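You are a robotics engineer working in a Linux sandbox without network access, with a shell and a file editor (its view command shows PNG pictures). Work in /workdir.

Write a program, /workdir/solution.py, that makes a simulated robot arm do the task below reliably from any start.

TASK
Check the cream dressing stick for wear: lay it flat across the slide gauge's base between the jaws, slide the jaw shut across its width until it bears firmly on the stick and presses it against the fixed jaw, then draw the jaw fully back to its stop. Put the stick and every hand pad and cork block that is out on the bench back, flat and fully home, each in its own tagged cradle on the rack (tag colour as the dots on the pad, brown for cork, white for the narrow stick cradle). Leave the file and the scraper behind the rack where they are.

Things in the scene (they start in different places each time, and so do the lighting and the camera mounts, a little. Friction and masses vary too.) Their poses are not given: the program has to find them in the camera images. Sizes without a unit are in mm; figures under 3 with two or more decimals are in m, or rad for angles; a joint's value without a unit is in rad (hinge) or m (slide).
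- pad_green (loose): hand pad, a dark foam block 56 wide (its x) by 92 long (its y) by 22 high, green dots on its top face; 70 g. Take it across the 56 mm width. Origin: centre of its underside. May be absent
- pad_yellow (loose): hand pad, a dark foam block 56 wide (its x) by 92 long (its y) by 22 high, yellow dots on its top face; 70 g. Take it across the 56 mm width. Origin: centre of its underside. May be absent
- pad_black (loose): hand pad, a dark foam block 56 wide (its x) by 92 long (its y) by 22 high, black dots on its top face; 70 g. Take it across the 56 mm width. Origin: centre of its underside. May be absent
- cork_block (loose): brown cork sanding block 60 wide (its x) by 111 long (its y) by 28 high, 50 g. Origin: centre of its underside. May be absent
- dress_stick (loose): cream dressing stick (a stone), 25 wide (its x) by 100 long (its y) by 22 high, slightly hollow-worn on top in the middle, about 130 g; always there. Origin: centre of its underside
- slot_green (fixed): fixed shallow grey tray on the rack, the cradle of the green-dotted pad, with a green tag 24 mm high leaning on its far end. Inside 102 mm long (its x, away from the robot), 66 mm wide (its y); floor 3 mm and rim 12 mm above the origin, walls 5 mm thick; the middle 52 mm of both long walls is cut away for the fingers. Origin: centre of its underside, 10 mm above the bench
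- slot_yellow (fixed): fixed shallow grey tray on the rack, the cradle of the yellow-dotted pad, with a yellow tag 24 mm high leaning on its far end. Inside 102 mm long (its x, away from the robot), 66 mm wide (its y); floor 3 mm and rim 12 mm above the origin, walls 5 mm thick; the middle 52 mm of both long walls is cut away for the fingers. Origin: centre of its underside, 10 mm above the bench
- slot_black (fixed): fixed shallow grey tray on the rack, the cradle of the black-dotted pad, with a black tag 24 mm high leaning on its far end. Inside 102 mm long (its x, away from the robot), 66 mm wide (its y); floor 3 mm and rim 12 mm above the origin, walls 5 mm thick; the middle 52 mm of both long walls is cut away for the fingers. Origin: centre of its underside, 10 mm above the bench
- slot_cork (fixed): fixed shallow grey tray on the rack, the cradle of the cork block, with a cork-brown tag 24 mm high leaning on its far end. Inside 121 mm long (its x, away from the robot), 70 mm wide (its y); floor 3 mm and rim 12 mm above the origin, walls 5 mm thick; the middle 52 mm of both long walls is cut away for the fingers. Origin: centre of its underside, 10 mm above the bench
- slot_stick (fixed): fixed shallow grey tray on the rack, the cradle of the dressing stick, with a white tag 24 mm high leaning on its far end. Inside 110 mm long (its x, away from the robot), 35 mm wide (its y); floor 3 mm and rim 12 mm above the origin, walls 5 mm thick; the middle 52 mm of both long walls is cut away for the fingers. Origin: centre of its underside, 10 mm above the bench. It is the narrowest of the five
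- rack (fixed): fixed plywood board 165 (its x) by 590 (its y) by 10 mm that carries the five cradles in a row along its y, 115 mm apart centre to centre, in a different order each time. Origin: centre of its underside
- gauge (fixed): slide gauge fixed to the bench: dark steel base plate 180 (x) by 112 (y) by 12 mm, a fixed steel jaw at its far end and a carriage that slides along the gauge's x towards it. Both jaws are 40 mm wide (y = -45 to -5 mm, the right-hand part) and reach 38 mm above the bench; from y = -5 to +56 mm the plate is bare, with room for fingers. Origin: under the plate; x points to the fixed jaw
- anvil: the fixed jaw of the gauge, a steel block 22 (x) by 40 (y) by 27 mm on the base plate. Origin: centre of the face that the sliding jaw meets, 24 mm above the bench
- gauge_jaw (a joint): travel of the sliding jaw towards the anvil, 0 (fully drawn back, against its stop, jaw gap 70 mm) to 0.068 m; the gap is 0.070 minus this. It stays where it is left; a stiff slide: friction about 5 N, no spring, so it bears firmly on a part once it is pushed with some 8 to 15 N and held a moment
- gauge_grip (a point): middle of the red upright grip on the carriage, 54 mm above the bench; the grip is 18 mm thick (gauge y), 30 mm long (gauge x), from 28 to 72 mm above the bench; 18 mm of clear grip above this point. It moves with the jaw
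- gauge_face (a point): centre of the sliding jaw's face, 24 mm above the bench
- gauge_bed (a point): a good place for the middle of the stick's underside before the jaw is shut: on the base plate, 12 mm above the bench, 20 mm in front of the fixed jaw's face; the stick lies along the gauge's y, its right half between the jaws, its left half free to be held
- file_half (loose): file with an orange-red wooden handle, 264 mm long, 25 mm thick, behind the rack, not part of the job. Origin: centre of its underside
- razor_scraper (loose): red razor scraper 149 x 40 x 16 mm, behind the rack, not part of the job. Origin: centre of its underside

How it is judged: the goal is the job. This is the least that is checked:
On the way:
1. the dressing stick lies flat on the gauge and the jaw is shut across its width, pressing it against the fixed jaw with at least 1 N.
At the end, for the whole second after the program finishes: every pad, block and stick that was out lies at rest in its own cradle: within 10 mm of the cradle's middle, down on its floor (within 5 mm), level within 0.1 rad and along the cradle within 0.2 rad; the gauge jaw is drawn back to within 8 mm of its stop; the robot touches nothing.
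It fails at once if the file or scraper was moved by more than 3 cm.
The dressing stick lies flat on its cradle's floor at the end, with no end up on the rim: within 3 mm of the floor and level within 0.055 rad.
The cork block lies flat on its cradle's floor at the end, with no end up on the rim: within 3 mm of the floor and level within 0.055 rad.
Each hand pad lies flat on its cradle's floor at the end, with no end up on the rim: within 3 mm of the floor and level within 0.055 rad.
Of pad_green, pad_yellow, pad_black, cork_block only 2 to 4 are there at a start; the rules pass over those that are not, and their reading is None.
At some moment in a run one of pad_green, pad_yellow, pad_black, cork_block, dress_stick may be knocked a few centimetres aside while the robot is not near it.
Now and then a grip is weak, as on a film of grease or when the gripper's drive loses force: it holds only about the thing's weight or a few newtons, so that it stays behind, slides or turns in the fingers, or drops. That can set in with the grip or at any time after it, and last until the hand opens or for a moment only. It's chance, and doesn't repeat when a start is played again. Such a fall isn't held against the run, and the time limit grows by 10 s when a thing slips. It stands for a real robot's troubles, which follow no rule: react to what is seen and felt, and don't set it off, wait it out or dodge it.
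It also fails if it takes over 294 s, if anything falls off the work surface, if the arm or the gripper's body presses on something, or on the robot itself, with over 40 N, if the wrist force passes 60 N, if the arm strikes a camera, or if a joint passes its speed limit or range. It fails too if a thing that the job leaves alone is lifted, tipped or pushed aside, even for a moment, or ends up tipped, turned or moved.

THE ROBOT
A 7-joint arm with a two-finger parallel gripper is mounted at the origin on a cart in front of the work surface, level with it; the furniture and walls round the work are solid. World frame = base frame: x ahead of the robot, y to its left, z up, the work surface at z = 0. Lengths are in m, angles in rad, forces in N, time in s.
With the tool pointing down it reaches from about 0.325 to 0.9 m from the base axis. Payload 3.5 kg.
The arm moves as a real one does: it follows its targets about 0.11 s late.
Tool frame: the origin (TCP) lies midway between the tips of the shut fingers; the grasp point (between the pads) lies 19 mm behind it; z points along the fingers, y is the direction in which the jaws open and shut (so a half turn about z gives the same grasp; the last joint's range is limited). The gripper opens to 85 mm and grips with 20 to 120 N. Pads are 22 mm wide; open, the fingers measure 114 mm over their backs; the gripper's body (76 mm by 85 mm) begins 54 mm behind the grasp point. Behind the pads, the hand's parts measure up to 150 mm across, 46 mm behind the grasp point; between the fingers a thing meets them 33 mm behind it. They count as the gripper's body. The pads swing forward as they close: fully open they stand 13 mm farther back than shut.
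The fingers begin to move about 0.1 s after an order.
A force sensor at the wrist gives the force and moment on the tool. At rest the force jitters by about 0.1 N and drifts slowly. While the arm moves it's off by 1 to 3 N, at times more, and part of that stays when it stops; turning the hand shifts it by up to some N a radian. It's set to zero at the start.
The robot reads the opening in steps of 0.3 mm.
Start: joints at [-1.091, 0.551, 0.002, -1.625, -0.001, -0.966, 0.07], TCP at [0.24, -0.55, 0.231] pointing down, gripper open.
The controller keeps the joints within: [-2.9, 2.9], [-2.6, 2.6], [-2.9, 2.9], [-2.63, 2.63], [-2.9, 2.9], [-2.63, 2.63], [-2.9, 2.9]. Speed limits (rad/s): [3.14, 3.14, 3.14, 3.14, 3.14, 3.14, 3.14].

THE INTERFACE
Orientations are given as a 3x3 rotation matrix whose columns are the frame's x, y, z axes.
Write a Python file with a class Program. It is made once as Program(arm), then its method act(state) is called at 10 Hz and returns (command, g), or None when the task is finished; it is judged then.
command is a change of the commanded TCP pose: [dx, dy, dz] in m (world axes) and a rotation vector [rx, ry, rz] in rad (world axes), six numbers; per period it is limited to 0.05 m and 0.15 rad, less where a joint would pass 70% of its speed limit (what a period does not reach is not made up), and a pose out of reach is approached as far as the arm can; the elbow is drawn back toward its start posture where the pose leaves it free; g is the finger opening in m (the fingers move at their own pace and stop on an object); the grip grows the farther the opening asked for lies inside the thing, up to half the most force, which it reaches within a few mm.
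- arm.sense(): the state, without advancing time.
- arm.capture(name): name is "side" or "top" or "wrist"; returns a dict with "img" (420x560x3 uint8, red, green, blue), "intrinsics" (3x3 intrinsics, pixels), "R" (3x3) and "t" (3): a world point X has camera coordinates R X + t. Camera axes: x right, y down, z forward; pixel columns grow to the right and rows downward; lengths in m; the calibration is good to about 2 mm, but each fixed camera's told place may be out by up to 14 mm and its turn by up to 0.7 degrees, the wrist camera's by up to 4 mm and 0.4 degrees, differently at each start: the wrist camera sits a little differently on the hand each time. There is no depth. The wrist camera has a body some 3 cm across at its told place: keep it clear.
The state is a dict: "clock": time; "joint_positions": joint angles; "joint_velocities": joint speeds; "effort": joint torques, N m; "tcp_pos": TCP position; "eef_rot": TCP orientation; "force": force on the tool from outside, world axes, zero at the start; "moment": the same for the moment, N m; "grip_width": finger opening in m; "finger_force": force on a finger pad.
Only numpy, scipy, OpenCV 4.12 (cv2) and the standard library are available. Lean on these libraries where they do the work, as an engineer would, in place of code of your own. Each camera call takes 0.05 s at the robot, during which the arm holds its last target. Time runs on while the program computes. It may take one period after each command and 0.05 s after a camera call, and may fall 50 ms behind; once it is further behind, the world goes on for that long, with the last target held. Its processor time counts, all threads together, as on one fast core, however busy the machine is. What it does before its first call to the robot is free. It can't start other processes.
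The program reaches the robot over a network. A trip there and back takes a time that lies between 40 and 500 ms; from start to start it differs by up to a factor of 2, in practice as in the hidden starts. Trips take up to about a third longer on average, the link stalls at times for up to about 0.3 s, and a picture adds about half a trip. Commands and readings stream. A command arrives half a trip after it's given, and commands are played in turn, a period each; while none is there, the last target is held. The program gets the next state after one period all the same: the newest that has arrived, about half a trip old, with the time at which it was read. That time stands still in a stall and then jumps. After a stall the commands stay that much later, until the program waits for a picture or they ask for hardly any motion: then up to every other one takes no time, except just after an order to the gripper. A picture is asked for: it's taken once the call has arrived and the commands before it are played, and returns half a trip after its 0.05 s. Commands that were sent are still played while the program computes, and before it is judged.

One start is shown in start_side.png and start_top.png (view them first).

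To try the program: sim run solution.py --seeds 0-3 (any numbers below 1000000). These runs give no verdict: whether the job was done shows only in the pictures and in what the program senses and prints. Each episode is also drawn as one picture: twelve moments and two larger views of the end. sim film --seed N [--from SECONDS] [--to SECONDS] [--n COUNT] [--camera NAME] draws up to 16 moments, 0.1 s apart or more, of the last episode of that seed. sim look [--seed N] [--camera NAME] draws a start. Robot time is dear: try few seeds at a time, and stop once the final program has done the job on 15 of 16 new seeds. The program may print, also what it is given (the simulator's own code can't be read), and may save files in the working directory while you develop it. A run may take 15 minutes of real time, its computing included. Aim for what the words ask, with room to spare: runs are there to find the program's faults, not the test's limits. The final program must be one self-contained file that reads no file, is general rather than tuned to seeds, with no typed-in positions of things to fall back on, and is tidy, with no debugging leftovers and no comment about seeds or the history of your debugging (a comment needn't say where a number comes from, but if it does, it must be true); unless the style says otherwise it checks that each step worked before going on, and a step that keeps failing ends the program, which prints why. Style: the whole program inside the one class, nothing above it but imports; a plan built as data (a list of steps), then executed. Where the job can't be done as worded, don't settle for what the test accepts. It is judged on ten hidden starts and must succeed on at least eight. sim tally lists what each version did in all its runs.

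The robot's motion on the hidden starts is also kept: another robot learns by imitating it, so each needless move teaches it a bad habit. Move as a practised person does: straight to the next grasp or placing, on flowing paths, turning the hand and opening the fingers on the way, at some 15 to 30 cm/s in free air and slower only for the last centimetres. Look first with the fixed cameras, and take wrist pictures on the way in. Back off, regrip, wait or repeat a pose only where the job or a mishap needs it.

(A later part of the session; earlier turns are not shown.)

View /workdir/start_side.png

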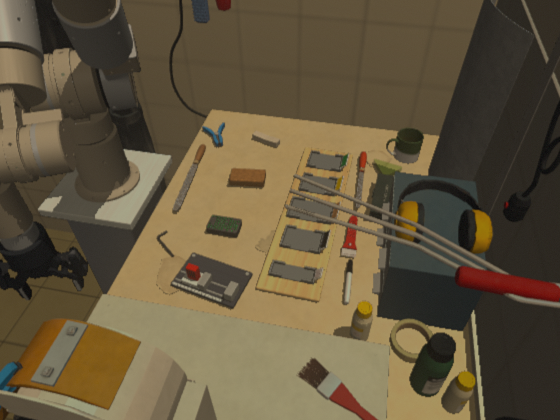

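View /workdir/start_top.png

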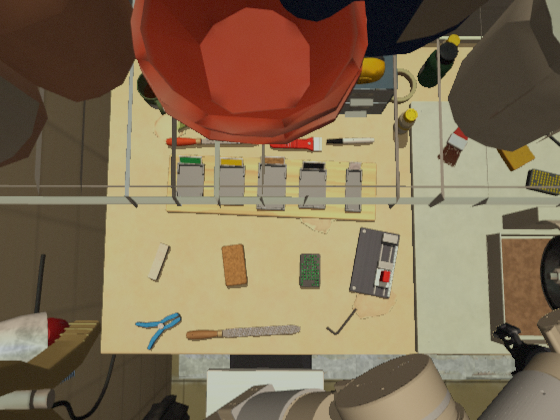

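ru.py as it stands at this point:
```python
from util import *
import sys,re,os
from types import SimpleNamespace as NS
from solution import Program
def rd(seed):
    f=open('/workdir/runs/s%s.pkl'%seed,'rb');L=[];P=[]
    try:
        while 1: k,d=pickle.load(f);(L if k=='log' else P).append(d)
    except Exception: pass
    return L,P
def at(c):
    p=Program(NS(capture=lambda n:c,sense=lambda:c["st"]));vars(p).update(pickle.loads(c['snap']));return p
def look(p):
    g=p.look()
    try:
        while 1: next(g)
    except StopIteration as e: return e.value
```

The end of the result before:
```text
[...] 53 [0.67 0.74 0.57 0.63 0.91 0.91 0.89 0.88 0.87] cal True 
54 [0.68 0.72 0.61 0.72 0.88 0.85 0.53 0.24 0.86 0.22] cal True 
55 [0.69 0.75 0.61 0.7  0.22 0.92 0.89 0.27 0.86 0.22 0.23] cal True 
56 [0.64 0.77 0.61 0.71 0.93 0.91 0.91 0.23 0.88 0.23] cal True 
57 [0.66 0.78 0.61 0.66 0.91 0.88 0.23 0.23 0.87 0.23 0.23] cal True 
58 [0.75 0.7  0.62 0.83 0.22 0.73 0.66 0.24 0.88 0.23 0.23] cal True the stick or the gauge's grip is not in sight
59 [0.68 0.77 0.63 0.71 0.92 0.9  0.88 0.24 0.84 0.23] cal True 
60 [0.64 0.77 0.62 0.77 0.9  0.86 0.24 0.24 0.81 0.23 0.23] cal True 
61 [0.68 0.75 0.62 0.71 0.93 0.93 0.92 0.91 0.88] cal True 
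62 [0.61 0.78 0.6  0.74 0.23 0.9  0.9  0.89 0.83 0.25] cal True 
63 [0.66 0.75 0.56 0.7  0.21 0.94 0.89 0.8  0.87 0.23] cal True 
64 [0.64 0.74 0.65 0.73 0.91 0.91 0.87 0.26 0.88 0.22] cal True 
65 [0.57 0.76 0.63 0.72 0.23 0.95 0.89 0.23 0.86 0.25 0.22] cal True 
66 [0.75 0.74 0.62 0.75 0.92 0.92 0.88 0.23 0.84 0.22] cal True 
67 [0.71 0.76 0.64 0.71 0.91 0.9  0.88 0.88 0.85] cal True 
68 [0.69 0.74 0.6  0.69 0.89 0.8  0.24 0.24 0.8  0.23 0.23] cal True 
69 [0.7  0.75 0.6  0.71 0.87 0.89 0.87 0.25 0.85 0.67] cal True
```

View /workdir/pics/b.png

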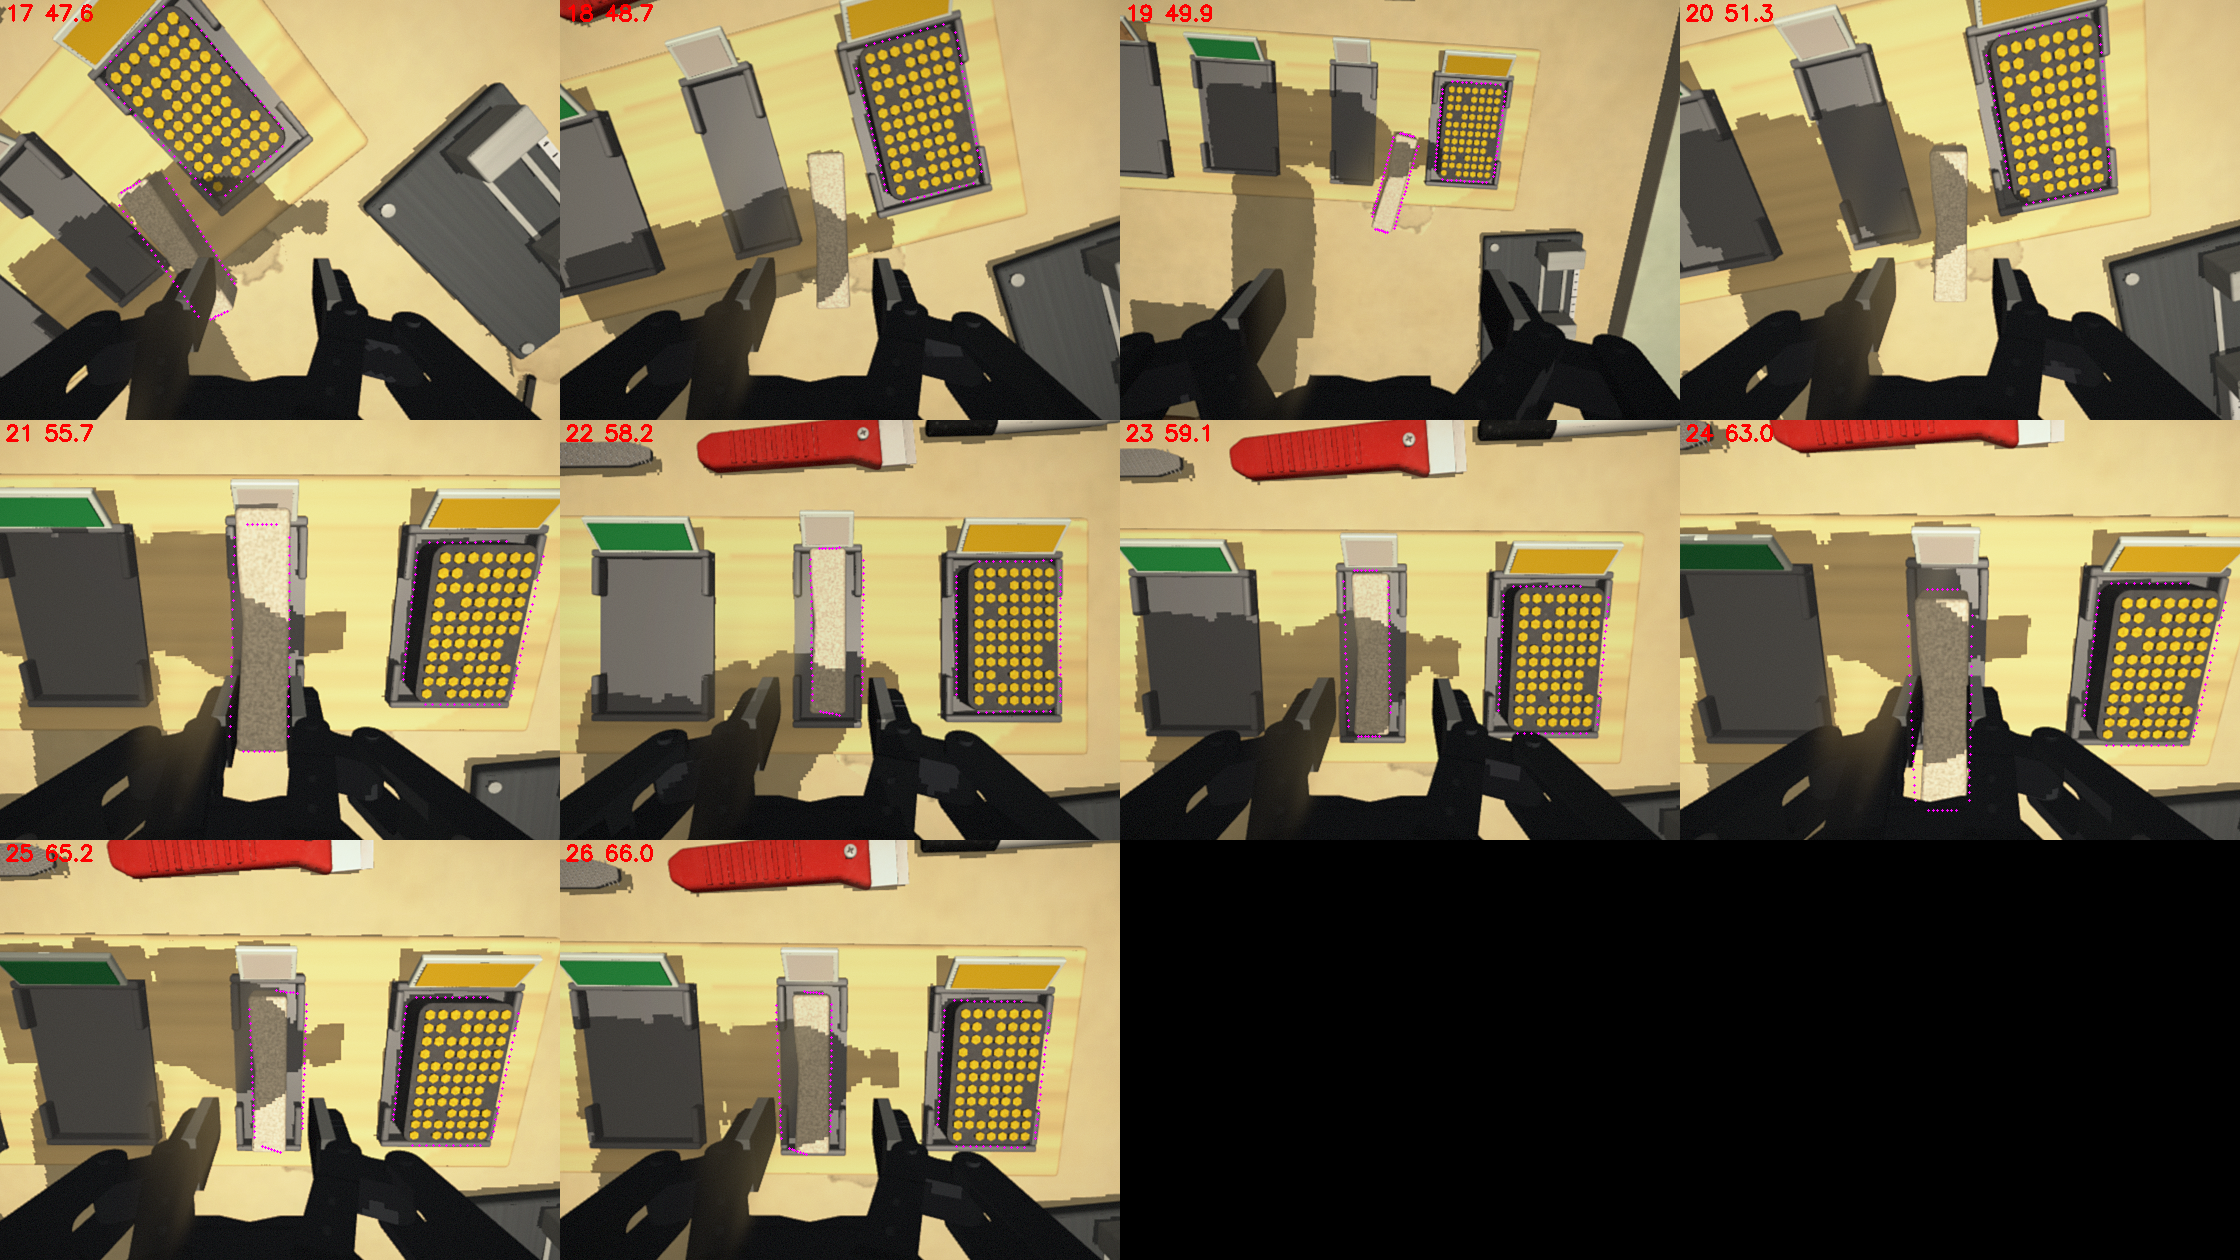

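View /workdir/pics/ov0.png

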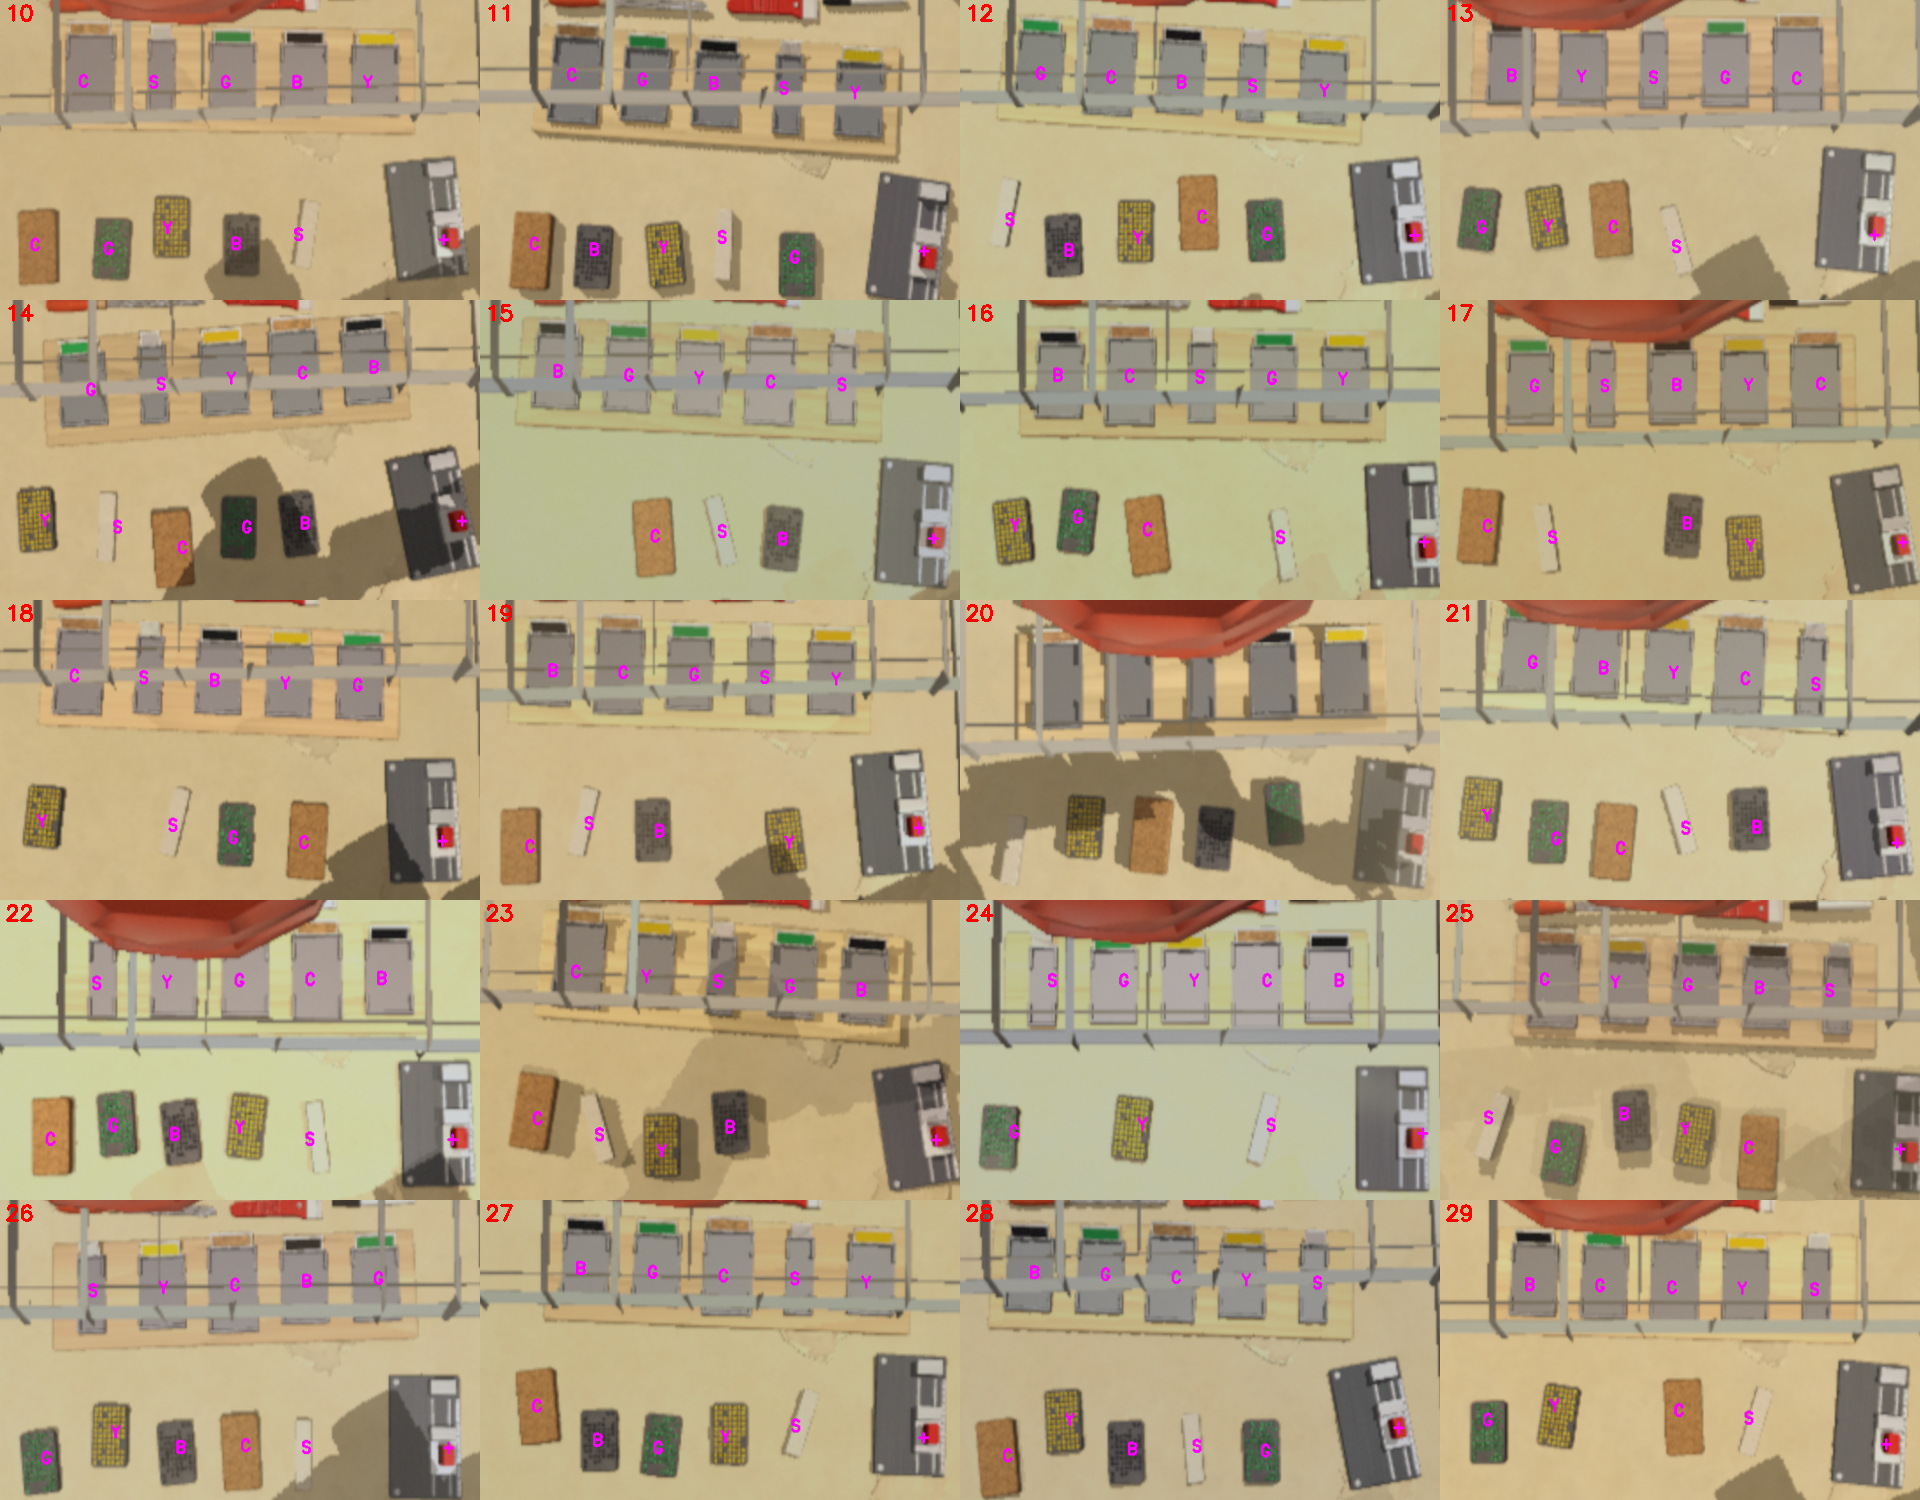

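View /workdir/pics/ov1.png

View /workdir/pics/ov2.png

```bash
cd /workdir && export OMP_NUM_THREADS=1; cat > t19.py <<'E'
from ru import *
g=lambda a:np.uint8(np.clip(a,0,1)*255)[...,None].repeat(3,2)
ims=[]
for s in (20,46,58,35,69,54):
    P={c['name']:c for c in rd(s)[1][:3]};p=Program(NS(capture=lambda n:P[n]))
    for n in ('top','side'):
        v=p.view(n);pts,px=p.plan_view(v,[.43,0,.02],(.13,.42),.0013);px=px[::-1,::-1]
        ims+=[cv2.remap(a,np.float32(px),None,1) for a in (P[n]['img'],g(.3+v.blue*2),g(.3+v.red))]
save('a',grid(ims,3))
E
python3 t19.py
```

View /workdir/pics/a.png

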